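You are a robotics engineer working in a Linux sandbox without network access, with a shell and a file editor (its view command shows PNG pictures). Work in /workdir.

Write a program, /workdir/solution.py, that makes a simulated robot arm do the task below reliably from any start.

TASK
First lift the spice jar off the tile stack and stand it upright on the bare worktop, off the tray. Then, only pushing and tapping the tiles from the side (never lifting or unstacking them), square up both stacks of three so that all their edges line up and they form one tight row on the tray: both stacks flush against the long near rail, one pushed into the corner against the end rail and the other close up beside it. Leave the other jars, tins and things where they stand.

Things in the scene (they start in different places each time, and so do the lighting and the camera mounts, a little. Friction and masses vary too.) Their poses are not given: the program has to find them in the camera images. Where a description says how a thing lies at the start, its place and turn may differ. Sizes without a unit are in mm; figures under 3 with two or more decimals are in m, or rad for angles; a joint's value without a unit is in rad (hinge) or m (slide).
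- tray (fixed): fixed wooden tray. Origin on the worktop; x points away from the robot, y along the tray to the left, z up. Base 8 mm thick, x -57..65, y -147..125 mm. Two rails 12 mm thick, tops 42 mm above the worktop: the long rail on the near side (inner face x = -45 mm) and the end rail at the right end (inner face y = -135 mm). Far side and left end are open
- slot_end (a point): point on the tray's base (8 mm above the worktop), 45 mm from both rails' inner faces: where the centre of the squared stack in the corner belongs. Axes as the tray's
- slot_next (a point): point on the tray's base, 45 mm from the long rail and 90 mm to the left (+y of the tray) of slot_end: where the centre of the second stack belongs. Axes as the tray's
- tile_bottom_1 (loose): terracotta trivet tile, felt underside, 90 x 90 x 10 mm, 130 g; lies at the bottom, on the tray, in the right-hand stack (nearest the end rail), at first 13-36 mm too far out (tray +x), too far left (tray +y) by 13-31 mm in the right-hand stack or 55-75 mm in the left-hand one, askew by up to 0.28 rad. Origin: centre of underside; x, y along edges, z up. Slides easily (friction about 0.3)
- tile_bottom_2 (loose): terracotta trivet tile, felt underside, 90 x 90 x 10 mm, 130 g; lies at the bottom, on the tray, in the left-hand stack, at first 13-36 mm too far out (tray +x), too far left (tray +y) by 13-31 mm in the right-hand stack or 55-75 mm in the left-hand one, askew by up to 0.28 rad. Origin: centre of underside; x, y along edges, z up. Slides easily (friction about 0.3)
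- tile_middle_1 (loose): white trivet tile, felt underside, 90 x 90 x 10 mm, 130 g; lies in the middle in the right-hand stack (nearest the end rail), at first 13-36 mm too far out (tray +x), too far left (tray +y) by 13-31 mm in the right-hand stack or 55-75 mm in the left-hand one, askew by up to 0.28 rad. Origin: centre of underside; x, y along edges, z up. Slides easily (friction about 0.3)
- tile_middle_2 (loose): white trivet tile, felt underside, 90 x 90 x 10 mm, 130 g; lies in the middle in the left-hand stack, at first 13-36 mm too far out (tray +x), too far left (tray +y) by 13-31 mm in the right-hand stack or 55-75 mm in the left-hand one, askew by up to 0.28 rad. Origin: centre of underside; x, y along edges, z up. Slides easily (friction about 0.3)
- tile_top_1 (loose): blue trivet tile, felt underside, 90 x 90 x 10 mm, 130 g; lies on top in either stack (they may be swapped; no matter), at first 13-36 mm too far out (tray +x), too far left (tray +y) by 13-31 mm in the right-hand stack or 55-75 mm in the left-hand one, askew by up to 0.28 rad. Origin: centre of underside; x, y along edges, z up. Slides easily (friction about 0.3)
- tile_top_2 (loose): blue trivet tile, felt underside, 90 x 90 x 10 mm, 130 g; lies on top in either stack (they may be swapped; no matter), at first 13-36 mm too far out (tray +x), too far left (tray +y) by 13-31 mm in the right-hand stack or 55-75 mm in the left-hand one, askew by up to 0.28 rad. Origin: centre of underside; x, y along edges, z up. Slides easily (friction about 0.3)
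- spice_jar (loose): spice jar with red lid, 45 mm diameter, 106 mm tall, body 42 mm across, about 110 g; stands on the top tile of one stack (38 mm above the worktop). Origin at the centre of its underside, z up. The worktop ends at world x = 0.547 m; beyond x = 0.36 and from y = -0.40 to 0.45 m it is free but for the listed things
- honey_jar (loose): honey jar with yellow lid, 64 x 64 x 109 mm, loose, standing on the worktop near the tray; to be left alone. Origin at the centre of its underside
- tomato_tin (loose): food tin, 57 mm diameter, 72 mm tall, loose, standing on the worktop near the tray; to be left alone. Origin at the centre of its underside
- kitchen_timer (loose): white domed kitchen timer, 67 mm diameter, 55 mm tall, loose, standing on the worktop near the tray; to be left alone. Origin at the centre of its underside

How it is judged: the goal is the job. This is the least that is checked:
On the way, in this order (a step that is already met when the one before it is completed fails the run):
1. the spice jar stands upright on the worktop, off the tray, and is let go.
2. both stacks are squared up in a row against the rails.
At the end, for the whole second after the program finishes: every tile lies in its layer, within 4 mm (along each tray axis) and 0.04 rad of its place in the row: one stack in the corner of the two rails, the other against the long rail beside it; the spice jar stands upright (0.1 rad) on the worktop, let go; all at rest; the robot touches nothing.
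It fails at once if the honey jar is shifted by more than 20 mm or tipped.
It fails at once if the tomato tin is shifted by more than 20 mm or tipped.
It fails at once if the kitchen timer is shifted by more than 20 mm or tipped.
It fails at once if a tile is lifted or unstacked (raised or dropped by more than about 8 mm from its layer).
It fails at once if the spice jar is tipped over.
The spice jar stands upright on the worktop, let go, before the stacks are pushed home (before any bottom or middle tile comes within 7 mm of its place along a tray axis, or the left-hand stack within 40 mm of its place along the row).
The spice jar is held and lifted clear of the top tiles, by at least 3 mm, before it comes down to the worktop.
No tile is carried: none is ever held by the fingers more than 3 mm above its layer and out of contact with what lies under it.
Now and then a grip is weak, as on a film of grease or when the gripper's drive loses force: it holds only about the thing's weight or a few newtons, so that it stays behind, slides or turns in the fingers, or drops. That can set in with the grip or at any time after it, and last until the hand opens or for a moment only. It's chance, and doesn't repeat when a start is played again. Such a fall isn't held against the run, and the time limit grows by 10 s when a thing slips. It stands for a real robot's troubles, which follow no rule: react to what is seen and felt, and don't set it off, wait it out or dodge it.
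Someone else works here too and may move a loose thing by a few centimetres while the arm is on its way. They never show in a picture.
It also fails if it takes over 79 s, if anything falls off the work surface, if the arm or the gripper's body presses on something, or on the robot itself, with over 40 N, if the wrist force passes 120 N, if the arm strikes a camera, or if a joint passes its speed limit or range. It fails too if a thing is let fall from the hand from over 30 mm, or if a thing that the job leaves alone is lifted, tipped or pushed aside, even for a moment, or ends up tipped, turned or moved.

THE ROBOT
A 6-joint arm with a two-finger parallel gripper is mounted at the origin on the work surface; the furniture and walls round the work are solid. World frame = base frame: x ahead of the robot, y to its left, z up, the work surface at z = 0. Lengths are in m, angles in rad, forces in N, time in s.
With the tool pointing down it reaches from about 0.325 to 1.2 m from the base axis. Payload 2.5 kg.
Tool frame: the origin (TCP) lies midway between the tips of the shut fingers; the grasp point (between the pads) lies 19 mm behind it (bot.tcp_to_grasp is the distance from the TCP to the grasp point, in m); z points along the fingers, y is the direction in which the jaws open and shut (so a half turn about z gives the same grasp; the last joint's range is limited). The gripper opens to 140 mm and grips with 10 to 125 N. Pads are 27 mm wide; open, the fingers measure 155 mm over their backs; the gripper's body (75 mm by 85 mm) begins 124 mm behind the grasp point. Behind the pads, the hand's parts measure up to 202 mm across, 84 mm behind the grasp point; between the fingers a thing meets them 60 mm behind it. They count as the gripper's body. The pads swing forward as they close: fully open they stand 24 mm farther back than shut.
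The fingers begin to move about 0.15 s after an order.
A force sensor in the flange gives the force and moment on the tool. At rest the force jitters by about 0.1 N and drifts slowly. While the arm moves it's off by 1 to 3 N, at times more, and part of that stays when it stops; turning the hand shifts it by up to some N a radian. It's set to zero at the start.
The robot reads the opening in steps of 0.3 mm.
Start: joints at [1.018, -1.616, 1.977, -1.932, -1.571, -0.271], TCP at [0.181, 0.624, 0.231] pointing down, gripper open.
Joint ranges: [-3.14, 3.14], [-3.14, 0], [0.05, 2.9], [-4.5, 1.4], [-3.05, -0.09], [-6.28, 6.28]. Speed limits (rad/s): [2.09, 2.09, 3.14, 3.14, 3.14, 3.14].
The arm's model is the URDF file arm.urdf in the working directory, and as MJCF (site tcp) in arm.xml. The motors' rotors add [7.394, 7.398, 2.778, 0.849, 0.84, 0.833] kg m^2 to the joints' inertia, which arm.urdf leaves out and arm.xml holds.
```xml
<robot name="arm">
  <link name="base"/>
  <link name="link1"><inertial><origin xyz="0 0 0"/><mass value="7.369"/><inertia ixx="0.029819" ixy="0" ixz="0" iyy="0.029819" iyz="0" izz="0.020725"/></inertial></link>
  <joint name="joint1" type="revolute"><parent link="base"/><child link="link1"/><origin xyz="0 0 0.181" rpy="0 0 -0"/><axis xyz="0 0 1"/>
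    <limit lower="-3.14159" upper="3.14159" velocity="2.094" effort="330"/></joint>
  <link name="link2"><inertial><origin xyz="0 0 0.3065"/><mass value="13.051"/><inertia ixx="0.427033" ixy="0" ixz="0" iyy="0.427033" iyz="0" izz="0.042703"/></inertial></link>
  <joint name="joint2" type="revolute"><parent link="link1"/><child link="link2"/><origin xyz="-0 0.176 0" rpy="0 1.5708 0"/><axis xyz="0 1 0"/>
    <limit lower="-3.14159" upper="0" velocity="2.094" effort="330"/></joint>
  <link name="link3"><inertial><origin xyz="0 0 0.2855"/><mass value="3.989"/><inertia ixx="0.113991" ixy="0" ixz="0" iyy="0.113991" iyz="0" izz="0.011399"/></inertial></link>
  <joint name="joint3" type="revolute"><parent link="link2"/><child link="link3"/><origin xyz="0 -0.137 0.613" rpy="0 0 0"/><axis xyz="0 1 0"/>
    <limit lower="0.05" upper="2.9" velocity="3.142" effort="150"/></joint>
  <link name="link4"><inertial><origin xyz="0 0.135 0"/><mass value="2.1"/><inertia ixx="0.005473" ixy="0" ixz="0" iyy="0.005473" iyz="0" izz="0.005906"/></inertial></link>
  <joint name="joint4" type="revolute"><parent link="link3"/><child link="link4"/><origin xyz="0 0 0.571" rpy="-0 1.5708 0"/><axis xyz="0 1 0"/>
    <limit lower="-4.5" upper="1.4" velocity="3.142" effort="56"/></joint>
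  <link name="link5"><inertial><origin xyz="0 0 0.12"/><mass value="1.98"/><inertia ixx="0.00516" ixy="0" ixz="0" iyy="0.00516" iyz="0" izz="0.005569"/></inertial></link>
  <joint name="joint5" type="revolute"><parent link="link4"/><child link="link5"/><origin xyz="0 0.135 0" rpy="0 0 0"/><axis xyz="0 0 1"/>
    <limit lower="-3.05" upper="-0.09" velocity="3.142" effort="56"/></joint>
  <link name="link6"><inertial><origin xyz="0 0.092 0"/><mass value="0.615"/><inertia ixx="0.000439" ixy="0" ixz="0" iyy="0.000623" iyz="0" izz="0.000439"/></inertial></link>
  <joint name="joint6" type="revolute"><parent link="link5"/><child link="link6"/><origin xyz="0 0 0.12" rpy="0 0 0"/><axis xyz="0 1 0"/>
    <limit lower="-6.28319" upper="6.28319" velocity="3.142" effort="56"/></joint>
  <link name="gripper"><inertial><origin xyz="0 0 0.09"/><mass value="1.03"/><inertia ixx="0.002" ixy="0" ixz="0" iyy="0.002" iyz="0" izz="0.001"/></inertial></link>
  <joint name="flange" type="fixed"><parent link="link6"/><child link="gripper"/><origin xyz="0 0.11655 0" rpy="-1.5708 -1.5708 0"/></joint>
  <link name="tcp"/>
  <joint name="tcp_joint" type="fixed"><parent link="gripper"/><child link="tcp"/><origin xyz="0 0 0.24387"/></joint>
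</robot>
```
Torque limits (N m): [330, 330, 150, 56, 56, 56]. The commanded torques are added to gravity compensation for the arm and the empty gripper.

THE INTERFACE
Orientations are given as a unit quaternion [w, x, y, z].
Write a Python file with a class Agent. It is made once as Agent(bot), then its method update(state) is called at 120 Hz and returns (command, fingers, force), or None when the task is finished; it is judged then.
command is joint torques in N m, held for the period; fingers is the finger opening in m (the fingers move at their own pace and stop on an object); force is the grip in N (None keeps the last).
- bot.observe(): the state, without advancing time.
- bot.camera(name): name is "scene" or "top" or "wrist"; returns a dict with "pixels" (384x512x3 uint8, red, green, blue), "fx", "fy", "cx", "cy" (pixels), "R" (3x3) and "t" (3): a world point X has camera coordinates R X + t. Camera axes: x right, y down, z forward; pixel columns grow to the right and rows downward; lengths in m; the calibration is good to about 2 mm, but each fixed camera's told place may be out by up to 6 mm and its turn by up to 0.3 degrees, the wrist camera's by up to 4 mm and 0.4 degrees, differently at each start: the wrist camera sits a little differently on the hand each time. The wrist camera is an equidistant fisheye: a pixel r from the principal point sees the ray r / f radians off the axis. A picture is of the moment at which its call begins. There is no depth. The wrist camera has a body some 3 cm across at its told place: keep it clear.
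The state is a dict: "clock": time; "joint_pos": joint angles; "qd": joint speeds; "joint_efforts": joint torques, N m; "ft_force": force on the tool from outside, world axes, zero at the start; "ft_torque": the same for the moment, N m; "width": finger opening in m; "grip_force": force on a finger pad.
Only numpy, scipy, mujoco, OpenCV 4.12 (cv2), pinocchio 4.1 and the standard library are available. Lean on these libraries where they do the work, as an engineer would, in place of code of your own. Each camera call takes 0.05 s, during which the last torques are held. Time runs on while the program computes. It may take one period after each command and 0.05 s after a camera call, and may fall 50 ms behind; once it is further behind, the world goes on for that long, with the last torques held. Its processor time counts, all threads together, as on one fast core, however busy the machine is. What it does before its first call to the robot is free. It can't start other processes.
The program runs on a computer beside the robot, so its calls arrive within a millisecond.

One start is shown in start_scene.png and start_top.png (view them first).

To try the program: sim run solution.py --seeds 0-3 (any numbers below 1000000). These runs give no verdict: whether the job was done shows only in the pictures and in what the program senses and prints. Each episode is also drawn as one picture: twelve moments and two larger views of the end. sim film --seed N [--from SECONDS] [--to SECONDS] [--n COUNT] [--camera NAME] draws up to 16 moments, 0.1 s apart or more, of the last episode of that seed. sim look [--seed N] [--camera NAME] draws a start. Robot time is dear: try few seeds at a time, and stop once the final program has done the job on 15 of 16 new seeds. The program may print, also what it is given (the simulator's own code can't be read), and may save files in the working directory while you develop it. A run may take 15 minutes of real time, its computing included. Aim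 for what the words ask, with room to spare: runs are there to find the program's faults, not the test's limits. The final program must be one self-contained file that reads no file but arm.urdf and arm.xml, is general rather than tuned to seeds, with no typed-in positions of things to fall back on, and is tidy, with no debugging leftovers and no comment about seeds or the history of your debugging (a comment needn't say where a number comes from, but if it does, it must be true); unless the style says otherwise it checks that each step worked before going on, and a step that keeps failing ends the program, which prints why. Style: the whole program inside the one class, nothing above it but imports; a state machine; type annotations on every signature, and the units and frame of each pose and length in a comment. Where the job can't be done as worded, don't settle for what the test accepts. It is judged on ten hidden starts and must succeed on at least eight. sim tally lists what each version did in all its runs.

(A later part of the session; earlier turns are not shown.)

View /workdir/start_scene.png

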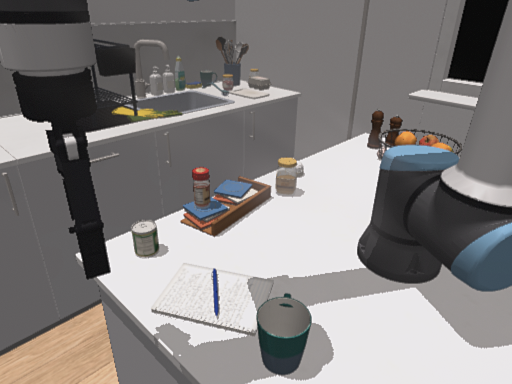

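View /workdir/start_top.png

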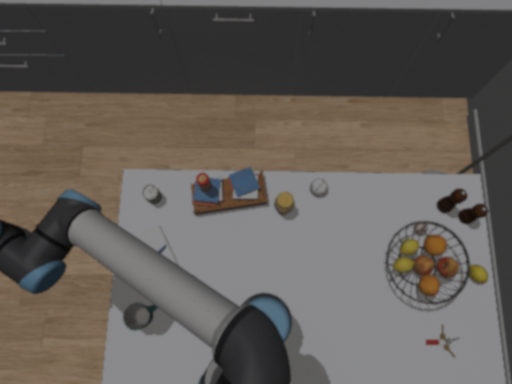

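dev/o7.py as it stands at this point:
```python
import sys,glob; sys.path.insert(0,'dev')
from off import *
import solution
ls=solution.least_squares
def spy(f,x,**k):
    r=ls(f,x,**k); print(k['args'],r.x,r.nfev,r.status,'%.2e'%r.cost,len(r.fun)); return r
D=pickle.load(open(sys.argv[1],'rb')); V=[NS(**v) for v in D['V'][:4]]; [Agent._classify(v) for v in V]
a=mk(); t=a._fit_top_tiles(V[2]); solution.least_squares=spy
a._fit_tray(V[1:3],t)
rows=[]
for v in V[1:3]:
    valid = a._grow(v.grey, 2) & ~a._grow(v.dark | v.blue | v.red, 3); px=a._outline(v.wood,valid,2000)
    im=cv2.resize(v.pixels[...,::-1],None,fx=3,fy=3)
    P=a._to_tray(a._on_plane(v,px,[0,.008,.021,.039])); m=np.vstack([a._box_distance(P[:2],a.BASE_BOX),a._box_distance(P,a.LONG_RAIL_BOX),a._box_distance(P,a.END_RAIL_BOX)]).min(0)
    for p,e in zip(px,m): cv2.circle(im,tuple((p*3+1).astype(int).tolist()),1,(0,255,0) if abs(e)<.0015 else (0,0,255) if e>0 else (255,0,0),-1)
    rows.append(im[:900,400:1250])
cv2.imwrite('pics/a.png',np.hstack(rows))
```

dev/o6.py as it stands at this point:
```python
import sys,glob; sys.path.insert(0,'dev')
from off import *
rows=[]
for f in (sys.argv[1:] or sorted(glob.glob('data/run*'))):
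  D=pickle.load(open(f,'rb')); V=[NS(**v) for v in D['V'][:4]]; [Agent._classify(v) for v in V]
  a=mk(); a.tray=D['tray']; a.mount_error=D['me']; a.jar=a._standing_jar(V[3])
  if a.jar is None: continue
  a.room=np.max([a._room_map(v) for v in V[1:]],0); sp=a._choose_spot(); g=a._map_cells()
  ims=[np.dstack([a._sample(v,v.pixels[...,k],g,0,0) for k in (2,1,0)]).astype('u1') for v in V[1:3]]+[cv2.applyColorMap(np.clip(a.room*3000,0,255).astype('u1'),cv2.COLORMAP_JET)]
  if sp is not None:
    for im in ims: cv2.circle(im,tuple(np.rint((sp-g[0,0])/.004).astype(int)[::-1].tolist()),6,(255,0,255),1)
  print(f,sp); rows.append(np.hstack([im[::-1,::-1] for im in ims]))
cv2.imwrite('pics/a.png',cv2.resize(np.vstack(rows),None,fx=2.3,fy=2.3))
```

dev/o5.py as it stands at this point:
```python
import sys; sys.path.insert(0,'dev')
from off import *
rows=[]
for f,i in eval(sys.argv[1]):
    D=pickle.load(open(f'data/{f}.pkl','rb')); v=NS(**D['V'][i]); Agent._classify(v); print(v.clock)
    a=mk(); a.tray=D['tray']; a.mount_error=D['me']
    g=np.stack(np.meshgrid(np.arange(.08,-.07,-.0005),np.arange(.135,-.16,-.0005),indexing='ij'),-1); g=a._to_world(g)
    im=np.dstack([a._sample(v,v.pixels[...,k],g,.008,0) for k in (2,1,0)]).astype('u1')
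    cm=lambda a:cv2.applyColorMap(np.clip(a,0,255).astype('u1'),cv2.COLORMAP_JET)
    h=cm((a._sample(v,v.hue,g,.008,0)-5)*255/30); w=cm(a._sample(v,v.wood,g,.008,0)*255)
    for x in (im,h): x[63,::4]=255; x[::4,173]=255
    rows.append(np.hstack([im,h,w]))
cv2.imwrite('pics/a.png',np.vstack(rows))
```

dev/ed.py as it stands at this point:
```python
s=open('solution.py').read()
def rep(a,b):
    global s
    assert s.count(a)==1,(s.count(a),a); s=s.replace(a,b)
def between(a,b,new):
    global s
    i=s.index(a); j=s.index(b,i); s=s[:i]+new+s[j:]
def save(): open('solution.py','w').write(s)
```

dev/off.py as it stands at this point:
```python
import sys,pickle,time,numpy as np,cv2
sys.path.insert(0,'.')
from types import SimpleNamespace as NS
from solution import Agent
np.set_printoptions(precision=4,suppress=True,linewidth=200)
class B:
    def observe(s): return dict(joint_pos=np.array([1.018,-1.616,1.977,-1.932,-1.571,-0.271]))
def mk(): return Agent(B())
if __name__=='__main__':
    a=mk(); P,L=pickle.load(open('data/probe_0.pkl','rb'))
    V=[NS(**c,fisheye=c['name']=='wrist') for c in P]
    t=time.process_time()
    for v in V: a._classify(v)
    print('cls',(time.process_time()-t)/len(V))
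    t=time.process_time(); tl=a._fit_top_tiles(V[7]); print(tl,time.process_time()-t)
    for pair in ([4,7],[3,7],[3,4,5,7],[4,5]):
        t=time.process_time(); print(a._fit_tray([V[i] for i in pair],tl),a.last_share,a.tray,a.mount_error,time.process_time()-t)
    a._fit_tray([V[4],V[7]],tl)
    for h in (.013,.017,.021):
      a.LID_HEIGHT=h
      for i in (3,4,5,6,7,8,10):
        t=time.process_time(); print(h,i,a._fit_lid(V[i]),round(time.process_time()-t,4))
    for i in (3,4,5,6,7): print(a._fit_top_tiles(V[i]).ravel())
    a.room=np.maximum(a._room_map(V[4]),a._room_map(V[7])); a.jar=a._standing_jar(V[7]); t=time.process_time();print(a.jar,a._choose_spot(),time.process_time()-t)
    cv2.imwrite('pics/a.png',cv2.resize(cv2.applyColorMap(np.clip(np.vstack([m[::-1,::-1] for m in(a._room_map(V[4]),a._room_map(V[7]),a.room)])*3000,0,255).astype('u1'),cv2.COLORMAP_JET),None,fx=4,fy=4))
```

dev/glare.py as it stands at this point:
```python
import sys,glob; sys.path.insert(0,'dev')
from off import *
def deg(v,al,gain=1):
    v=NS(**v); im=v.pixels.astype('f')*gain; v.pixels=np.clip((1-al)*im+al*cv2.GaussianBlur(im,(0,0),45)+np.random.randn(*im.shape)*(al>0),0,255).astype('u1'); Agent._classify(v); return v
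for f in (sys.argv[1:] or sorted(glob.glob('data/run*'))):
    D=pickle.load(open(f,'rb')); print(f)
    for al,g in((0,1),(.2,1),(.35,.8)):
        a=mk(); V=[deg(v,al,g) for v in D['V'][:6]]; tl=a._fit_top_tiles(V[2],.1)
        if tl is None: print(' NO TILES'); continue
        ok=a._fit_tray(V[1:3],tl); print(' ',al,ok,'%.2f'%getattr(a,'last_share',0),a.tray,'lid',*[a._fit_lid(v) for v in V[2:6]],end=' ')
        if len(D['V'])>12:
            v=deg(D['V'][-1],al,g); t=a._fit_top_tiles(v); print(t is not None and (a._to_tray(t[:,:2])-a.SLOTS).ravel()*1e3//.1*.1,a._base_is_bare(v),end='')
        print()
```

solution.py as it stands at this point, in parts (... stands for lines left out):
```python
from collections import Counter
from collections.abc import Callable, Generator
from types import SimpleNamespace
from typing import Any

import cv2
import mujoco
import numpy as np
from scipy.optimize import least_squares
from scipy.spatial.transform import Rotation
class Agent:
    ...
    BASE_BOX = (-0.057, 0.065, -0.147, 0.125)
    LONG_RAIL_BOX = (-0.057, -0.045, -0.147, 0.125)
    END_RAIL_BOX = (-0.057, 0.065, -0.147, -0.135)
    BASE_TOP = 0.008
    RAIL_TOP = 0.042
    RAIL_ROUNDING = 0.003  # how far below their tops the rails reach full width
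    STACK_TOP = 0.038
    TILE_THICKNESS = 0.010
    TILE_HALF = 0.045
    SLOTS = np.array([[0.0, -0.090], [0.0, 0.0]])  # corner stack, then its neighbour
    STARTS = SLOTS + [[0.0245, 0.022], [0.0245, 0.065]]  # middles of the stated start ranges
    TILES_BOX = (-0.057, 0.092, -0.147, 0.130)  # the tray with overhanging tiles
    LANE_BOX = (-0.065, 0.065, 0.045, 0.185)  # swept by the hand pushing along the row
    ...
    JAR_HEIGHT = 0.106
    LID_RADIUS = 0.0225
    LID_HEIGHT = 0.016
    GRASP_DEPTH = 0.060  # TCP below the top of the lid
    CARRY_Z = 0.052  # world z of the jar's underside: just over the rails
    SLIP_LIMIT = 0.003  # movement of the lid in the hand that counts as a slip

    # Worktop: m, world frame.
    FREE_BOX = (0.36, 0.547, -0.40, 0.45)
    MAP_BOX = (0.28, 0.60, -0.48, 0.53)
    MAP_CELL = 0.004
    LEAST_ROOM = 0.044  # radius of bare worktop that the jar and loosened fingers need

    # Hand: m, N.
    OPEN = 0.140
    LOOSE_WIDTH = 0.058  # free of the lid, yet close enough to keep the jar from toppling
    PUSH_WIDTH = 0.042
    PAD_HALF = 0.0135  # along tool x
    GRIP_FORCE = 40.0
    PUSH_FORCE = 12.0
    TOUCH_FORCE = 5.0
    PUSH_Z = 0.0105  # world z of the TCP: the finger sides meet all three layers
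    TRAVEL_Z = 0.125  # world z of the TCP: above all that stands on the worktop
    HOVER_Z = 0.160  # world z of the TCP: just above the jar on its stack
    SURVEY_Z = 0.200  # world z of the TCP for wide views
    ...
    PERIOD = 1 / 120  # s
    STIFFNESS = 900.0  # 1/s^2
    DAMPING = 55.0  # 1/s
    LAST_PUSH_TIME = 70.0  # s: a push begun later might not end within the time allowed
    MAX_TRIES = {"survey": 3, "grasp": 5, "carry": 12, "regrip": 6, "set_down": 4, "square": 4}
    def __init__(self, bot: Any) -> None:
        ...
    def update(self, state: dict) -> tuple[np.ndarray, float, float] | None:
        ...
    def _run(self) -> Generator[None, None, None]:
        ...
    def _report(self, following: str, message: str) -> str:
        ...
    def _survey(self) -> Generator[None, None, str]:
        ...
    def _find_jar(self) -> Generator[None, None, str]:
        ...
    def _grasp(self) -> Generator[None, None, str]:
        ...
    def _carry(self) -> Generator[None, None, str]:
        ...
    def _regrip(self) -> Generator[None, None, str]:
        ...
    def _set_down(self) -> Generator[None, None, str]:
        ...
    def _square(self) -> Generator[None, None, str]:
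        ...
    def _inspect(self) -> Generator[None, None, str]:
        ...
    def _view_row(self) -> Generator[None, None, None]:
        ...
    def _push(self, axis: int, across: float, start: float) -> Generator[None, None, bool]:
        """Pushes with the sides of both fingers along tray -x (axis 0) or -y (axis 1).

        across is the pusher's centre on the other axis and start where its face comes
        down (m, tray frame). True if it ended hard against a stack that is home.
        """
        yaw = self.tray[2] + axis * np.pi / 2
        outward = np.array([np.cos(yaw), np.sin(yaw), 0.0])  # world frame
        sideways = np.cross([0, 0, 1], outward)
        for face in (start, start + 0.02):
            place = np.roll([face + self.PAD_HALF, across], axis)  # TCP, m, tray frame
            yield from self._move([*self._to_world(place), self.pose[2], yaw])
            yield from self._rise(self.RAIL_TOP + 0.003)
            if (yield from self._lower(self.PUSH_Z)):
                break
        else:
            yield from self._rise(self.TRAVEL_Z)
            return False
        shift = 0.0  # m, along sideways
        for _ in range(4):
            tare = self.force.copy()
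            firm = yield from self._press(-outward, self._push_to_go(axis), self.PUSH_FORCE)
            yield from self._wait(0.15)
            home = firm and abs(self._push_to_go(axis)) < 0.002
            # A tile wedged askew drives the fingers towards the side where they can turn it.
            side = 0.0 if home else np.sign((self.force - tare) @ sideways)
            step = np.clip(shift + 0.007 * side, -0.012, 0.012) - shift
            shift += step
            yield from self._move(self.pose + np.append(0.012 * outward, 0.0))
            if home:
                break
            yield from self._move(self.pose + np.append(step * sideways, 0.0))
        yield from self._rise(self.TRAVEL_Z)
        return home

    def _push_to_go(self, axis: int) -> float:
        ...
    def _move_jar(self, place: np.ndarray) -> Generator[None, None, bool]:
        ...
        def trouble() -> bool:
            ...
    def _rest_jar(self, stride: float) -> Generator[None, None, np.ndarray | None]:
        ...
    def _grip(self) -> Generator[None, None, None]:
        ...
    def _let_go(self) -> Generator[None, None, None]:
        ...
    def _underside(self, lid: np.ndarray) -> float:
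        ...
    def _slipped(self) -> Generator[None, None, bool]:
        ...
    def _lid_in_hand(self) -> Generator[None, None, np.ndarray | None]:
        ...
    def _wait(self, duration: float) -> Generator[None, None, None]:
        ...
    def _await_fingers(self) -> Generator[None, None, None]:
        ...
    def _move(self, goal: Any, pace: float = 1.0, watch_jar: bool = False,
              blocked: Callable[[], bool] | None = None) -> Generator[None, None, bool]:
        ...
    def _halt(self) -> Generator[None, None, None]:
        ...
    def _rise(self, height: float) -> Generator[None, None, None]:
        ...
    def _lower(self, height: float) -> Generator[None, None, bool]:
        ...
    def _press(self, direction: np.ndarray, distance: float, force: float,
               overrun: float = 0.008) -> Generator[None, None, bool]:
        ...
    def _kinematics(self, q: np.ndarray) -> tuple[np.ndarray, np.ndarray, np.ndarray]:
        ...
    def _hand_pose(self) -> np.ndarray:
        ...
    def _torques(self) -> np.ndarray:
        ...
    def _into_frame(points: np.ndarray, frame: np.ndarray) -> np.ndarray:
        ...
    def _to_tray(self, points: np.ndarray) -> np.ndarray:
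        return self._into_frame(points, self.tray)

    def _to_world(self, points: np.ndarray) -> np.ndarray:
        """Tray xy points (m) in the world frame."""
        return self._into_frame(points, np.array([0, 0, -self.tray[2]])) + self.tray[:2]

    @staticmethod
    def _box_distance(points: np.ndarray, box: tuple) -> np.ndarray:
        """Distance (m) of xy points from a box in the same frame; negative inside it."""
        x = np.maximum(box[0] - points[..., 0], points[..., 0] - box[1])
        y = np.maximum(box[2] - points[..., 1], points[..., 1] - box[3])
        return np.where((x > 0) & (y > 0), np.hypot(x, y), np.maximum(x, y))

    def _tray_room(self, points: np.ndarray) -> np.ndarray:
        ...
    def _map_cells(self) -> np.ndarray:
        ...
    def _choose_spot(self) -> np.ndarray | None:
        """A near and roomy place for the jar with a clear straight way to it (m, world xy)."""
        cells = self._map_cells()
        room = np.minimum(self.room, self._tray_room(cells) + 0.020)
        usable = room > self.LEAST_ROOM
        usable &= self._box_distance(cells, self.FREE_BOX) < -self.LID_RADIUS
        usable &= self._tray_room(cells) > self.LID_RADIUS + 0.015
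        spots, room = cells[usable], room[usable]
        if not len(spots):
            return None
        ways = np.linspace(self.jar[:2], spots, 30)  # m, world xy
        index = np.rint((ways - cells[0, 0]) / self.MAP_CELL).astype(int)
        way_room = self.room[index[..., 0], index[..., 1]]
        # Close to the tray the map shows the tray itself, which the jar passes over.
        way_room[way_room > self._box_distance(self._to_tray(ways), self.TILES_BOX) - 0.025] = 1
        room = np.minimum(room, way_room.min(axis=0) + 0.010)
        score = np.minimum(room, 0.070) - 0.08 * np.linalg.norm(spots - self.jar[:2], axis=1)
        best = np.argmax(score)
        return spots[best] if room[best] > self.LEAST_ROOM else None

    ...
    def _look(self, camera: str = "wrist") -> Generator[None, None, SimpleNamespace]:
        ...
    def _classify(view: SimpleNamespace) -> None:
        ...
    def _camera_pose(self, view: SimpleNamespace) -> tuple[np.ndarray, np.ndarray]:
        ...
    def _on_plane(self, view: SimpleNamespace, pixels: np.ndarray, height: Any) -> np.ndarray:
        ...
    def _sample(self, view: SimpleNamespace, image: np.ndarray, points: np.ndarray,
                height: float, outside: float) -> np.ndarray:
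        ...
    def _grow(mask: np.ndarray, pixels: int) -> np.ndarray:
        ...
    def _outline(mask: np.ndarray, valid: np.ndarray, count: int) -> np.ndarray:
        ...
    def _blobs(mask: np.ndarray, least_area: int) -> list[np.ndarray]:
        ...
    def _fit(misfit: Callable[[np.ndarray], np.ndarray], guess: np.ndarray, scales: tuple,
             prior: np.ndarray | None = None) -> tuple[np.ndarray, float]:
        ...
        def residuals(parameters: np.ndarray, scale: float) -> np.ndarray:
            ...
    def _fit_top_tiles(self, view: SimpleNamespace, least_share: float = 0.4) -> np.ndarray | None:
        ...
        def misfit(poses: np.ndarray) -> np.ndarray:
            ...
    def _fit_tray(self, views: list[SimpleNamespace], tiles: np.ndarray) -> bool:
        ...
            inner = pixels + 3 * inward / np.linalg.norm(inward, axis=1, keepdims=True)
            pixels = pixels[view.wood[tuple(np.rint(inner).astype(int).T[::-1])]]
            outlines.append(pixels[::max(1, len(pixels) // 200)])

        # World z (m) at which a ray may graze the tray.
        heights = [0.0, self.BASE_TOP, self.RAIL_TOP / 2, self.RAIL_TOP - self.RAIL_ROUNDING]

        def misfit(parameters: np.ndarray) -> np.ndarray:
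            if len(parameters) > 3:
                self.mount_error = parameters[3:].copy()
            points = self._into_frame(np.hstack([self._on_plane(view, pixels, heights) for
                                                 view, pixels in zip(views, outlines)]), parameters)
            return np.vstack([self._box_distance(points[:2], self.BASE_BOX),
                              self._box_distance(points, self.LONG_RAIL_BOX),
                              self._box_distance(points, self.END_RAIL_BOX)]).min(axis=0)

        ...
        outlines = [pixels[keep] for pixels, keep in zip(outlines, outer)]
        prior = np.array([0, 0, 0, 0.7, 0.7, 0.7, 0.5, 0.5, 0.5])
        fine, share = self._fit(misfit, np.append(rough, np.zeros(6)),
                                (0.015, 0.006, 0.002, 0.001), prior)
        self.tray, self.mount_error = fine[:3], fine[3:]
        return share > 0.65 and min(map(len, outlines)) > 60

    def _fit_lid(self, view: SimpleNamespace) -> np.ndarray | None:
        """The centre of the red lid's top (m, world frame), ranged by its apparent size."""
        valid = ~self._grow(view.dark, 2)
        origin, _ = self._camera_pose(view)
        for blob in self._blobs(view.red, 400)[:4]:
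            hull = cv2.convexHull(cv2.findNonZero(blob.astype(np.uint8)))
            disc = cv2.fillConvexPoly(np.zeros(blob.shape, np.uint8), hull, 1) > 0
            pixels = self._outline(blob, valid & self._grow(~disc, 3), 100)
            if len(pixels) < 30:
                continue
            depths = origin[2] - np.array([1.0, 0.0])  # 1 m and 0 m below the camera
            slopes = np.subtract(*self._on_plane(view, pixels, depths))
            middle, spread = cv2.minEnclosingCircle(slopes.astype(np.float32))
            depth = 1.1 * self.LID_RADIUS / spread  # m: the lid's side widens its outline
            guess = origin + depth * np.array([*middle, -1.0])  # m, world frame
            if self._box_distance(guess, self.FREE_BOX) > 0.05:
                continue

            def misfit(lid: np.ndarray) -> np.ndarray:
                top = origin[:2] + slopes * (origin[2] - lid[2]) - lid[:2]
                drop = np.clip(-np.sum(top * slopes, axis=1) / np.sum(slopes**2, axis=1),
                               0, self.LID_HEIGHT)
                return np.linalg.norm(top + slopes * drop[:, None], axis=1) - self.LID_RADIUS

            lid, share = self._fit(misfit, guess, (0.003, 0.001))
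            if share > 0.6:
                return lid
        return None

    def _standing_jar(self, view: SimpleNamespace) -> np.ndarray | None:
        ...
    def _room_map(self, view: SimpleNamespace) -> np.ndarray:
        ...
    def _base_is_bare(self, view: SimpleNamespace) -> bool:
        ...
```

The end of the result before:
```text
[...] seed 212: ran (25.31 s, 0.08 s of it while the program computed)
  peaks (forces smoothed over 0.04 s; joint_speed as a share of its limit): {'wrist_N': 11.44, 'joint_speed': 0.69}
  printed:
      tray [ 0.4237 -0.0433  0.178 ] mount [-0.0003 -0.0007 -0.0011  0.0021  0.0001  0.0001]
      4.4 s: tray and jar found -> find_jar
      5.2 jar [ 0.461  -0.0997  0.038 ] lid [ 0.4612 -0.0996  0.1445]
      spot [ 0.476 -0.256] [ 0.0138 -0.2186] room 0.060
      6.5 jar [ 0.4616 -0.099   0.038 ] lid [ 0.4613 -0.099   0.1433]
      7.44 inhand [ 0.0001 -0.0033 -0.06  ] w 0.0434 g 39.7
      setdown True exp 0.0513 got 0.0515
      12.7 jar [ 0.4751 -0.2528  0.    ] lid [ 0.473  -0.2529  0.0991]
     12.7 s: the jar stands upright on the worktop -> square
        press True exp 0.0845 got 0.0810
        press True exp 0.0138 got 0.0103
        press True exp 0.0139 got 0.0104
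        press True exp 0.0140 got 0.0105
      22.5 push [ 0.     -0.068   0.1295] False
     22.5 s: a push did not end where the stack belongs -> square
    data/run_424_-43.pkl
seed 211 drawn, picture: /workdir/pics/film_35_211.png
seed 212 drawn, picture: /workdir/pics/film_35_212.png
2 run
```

```bash
cd /workdir; python dev/o7.py data/run_424_-43.pkl; cp pics/a.png pics/b.png; python dev/o6.py data/run_439_82.pkl data/run_424_-43.pkl;  cp pics/a.png pics/c.png; python dev/o5.py "[('run_424_-43',-1)]"
```

View /workdir/pics/b.png

View /workdir/pics/c.png

View /workdir/pics/a.png

```text
(0.015,) [ 0.4227 -0.0435  0.1777] 8 2 5.07e-03 512
(0.015,) [ 0.4242 -0.0427  0.1767 -0.0026 -0.0023  0.0015  0.0004  0.0065  0.0007] 8 2 1.38e-03 485
(0.006,) [ 0.424  -0.0431  0.1781 -0.0026 -0.0021  0.0004 -0.0002  0.006   0.0004] 8 4 6.96e-04 485
(0.002,) [ 0.4235 -0.0435  0.1779 -0.0005 -0.0004 -0.0011  0.0023  0.0004  0.0005] 7 2 1.95e-04 485
(0.001,) [ 0.4237 -0.0433  0.178  -0.0003 -0.0007 -0.0011  0.0021  0.0001  0.0001] 3 2 7.54e-05 485
data/run_439_82.pkl None
data/run_424_-43.pkl [ 0.476 -0.256]
23.4083
```

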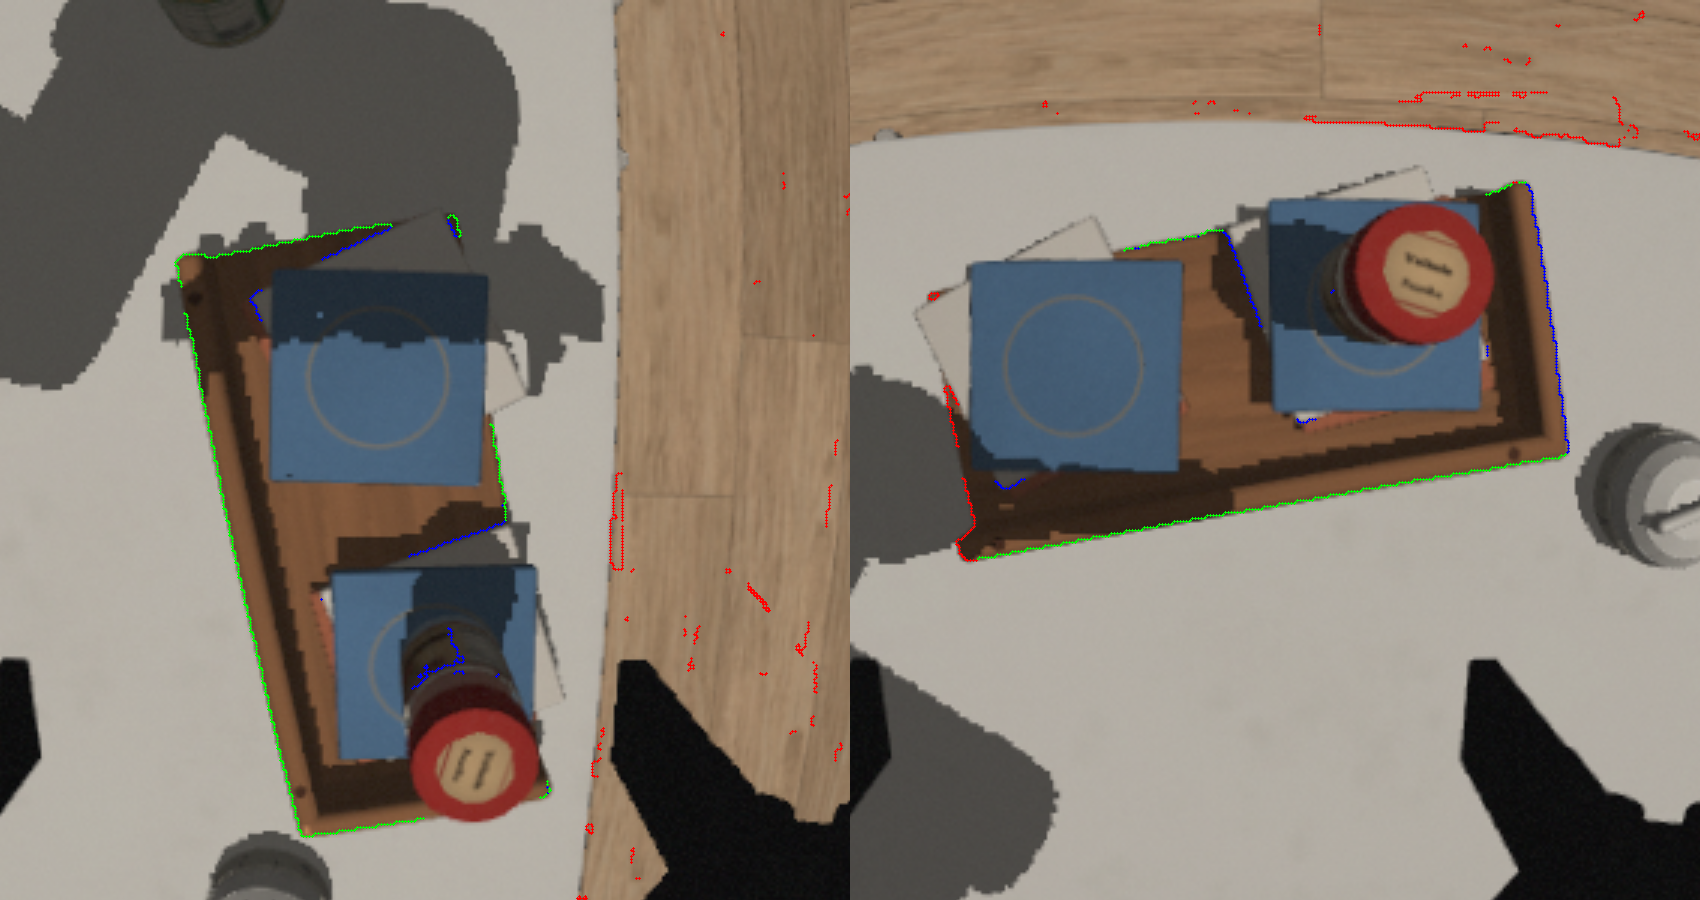

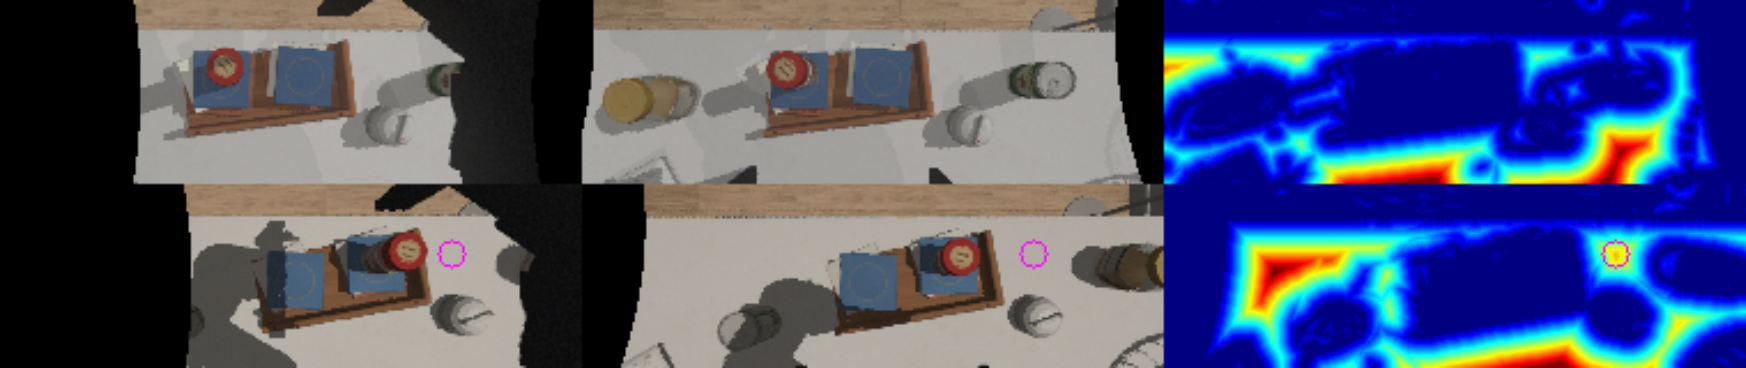

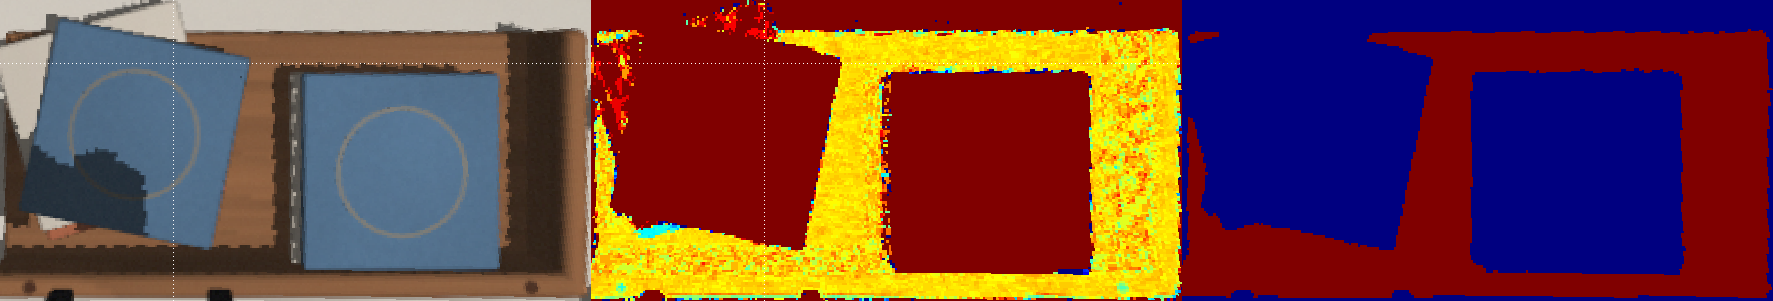

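```bash
cd /workdir; python - <<'E'
import sys; sys.path.insert(0,'dev')
import ed
from ed import *
between("        def misfit(parameters: np.ndarray) -> np.ndarray:\n            if len","    def _fit_lid",'''        def misfit(parameters: np.ndarray, extra: float = 0.0) -> np.ndarray:
            """Distance (m) of each ray from the tray with its rails thickened inwards (m)."""
            if len(parameters) > 3:
                self.mount_error = parameters[3:].copy()
            points = self._into_frame(np.hstack([self._on_plane(view, pixels, heights) for
                                                 view, pixels in zip(views, outlines)]), parameters)
            return np.vstack([
                self._box_distance(points[:2], self.BASE_BOX),
                self._box_distance(points, np.add(self.LONG_RAIL_BOX, [0, extra, 0, 0])),
                self._box_distance(points, np.add(self.END_RAIL_BOX, [0, 0, 0, extra])),
            ]).min(axis=0)

        # Thick rails at first, lest the outline settle on a rail's inner face.
        coarse = partial(misfit, extra=0.030)
        prior = np.array([0, 0, 0, 0.7, 0.7, 0.7, 0.5, 0.5, 0.5])
        self.mount_error = np.zeros(6)
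        fit, _ = self._fit(coarse, self.tray, (0.015,))
        outer = np.split(coarse(fit) > -0.018, [len(outlines[0])])
        outlines = [pixels[keep] for pixels, keep in zip(outlines, outer)]
        if min(map(len, outlines)) < 60:
            return False
        fit, _ = self._fit(coarse, np.append(fit, np.zeros(6)), (0.010, 0.004), prior)
        fit, _ = self._fit(misfit, fit, (0.002, 0.001), prior)
        shares = [part.mean() for part in np.split(abs(misfit(fit)) < 0.0015, [len(outlines[0])])]
        self.tray, self.mount_error = fit[:3], fit[3:]
        self.last_share = shares
        return min(shares) > 0.65

''')
rep("from types import","from functools import partial\nfrom types import")
rep("def _box_distance(points: np.ndarray, box: tuple)","def _box_distance(points: np.ndarray, box: tuple | np.ndarray)")
between("        usable = room > self.LEAST_ROOM","        ways =",'''        usable = (room > self.LEAST_ROOM) & (self._tray_room(cells) > self.LID_RADIUS + 0.015)
        usable &= np.linalg.norm(cells, axis=-1) > self.LEAST_REACH
        usable &= self._box_distance(cells, self.PLACE_BOX) < 0
        spots, room = cells[usable], room[usable]
''')
between("        score = np.minimum(room","    # ------",'''        spots, room = spots[room > self.LEAST_ROOM], room[room > self.LEAST_ROOM]
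        if not len(spots):
            return None
        score = np.minimum(room, 0.070) - 0.08 * np.linalg.norm(spots - self.jar[:2], axis=1)
        # The strip known to be free comes first; shadows may hide all of it, though.
        score += self._box_distance(spots, self.FREE_BOX) < -self.LID_RADIUS
        return spots[np.argmax(score)]

''')
rep("    MAP_BOX = (0.28, 0.60, -0.48, 0.53)\n","    PLACE_BOX = (0.28, 0.52, -0.40, 0.45)  # where the jar may go if it is seen to be bare\n    LEAST_REACH = 0.35  # from the base axis\n    MAP_BOX = (0.22, 0.60, -0.48, 0.53)\n")
rep("if self._box_distance(guess, self.FREE_BOX) > 0.05:","if self._box_distance(guess, self.PLACE_BOX) > 0.07:")
rep('''        shift = 0.0  # m, along sideways
''','''        shift, stop = 0.0, np.inf  # m: along sideways; where the last tap ended
''')
rep('''            home = firm and abs(self._push_to_go(axis)) < 0.002
''','''            before, stop = stop, self._push_to_go(axis)
            # Two taps side by side that end level have found a straight, backed-up edge.
            home = firm and abs(stop) < (0.005 if abs(stop - before) < 0.0003 else 0.002)
''')
save()
t=open('dev/glare.py').read().replace("'%.2f'%getattr(a,'last_share',0)","np.round(getattr(a,'last_share',0),2)").replace(",*[a._fit_lid(v) for v in V[2:6]]","")
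open('dev/glare.py','w').write(t)
E
OMP_NUM_THREADS=1 python dev/glare.py; python dev/o6.py
cat > dev/perturb.py <<'E'
import sys,glob; sys.path.insert(0,'dev')
from off import *
# re-fit each saved start under freshly drawn worst-case camera mount errors
rng=np.random.default_rng(0)
for f in sorted(glob.glob('data/run*')):
    D=pickle.load(open(f,'rb')); V=[NS(**v) for v in D['V'][1:3]]; [Agent._classify(v) for v in V]
    a=mk(); a._fit_tray(V,a._fit_top_tiles(V[1],.1)); ref=a.tray.copy(); P=[a._camera_pose(v) for v in V]; E=[]; ok=[]
    for k in range(20):
        u=rng.normal(size=(2,3)); u/=np.linalg.norm(u,axis=1,keepdims=True)
        for v,(o,A) in zip(V,P): A2=A@cv2.Rodrigues(u[1]*.008)[0]; v.R=A2.T; v.t=-A2.T@(o+A@u[0]*.005)
        b=mk(); ok.append(b._fit_tray(V,b._fit_top_tiles(V[1],.1))); E.append(abs(b.tray-ref))
    print(f,sum(ok),np.max(E,0))
E
OMP_NUM_THREADS=1 python dev/perturb.py
```

View /workdir/pics/a.png

```text
data/run_421_192.pkl
  0 True [0.94 0.97] [0.4206 0.1916 0.1725] lid [33.9 17.4 14.8 59.2] False
  0.2 True [0.93 0.98] [0.4208 0.1915 0.1721] lid [35.4 19.9 14.7 59.5] False
  0.35 True [0.96 0.97] [0.4209 0.1913 0.1718] lid [35.1 16.3 14.7 59.8] False
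data/run_424_-43.pkl
  0 True [0.97 0.98] [ 0.4269 -0.0384  0.1775] lid [-0.4 26.2 17.4 58.9] False
  0.2 True [0.97 0.98] [ 0.4269 -0.0385  0.1781] lid [-0.4 26.3 17.3 59. ] False
  0.35 True [0.96 0.97] [ 0.4271 -0.0389  0.1771] lid [-0.4 26.3 17.1 59.3] False
data/run_435_19.pkl
  0 True [0.97 0.97] [0.4379 0.0247 0.2345] lid 
  0.2 False [0.92 0.5 ] [0.4381 0.0246 0.2338] lid 
  0.35 True [0.86 0.8 ] [0.438  0.0248 0.234 ] lid 
data/run_437_127.pkl
  0 True [0.83 0.91] [ 0.4365  0.1267 -0.0725] lid [-0.2  0.4 -0.3  0.8] True
  0.2 True [0.89 0.88] [ 0.4367  0.1266 -0.0724] lid [-0.6  0.2 -0.3  0.4] True
  0.35 True [0.89 0.9 ] [ 0.4368  0.1266 -0.0729] lid [-0.7  0.6 -0.4  0.4] True
data/run_438_25.pkl
  0 True [0.97 0.96] [0.4379 0.0247 0.2349] lid [-0.3 -0.5 -0.1  0. ] True
  0.2 False [0.88 0.54] [0.438  0.0246 0.2347] lid [-0.4 -0.1 -0.5  0.1] True
  0.35 True [0.93 0.77] [0.4382 0.0242 0.2333] lid [ 0.   1.1 -0.2  0.3] False
data/run_439_82.pkl
  0 True [0.97 0.96] [0.4394 0.0817 0.1207] lid 
  0.2 True [0.69 0.99] [0.4397 0.0813 0.1218] lid 
  0.35 True [0.96 0.94] [0.4395 0.0816 0.121 ] lid 
data/run_443_12.pkl
  0 True [0.89 0.9 ] [ 0.4427  0.0121 -0.092 ] lid [ 0.1 -0.4  0.  -0.9] True
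  0.2 True [0.89 0.84] [ 0.4428  0.012  -0.0916] lid [ 0.  -0.6 -0.1 -1. ] True
  0.35 True [0.89 0.83] [ 0.4429  0.0121 -0.0919] lid [-0.2 -0.6 -0.2 -1.2] True
data/run_448_109.pkl
  0 True [0.98 0.9 ] [0.4479 0.1091 0.1023] lid [12.6 32.7 33.2 71.5] False
  0.2 True [0.96 0.87] [0.448  0.1091 0.1025] lid [12.4 32.8 32.8 71.8] False
  0.35 True [0.87 0.81] [0.4481 0.1088 0.1019] lid [12.4 32.3 31.8 70.1] False
data/run_448_110.pkl
  0 True [0.97 0.92] [0.4479 0.1092 0.103 ] lid [ 0.  -0.9  0.2 -0.4] True
  0.2 True [0.96 0.94] [0.448  0.1092 0.1036] lid [ 0.  -1.   0.1 -0.5] True
  0.35 True [0.97 0.85] [0.4481 0.1088 0.1033] lid [-0.3 -0.7 -0.2 -0.3] True
data/run_458_0.pkl
  0 True [0.98 0.92] [ 0.4584 -0.0004  0.0236] lid [16.4 22.9 34.7 73. ] False
  0.2 True [0.97 0.93] [ 0.4584 -0.0004  0.0236] lid [16.1 23.  34.7 73. ] False
  0.35 True [0.95 0.9 ] [ 0.4585 -0.0005  0.0246] lid [16.7 23.  34.8 73.3] False
data/run_421_192.pkl [ 0.476 -0.032]
data/run_424_-43.pkl [ 0.476 -0.256]
data/run_437_127.pkl [0.384 0.356]
data/run_438_25.pkl [ 0.492 -0.188]
data/run_439_82.pkl [0.284 0.208]
data/run_443_12.pkl [ 0.444 -0.228]
data/run_448_109.pkl [ 0.48  -0.148]
data/run_448_110.pkl [ 0.484 -0.132]
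data/run_458_0.pkl [ 0.476 -0.24 ]
data/run_421_192.pkl 20 [0.0003 0.0003 0.0067]
data/run_424_-43.pkl 20 [0.0005 0.0004 0.0084]
data/run_435_19.pkl 20 [0.0006 0.0004 0.0059]
data/run_437_127.pkl 20 [0.0005 0.0003 0.0076]
data/run_438_25.pkl 20 [0.0006 0.0003 0.0079]
data/run_439_82.pkl 20 [0.0003 0.0003 0.0069]
data/run_443_12.pkl 20 [0.0002 0.0004 0.0079]
data/run_448_109.pkl 20 [0.0002 0.0003 0.008 ]
data/run_448_110.pkl 20 [0.0003 0.0003 0.0087]
data/run_458_0.pkl 20 [0.0003 0.0003 0.0078]
```

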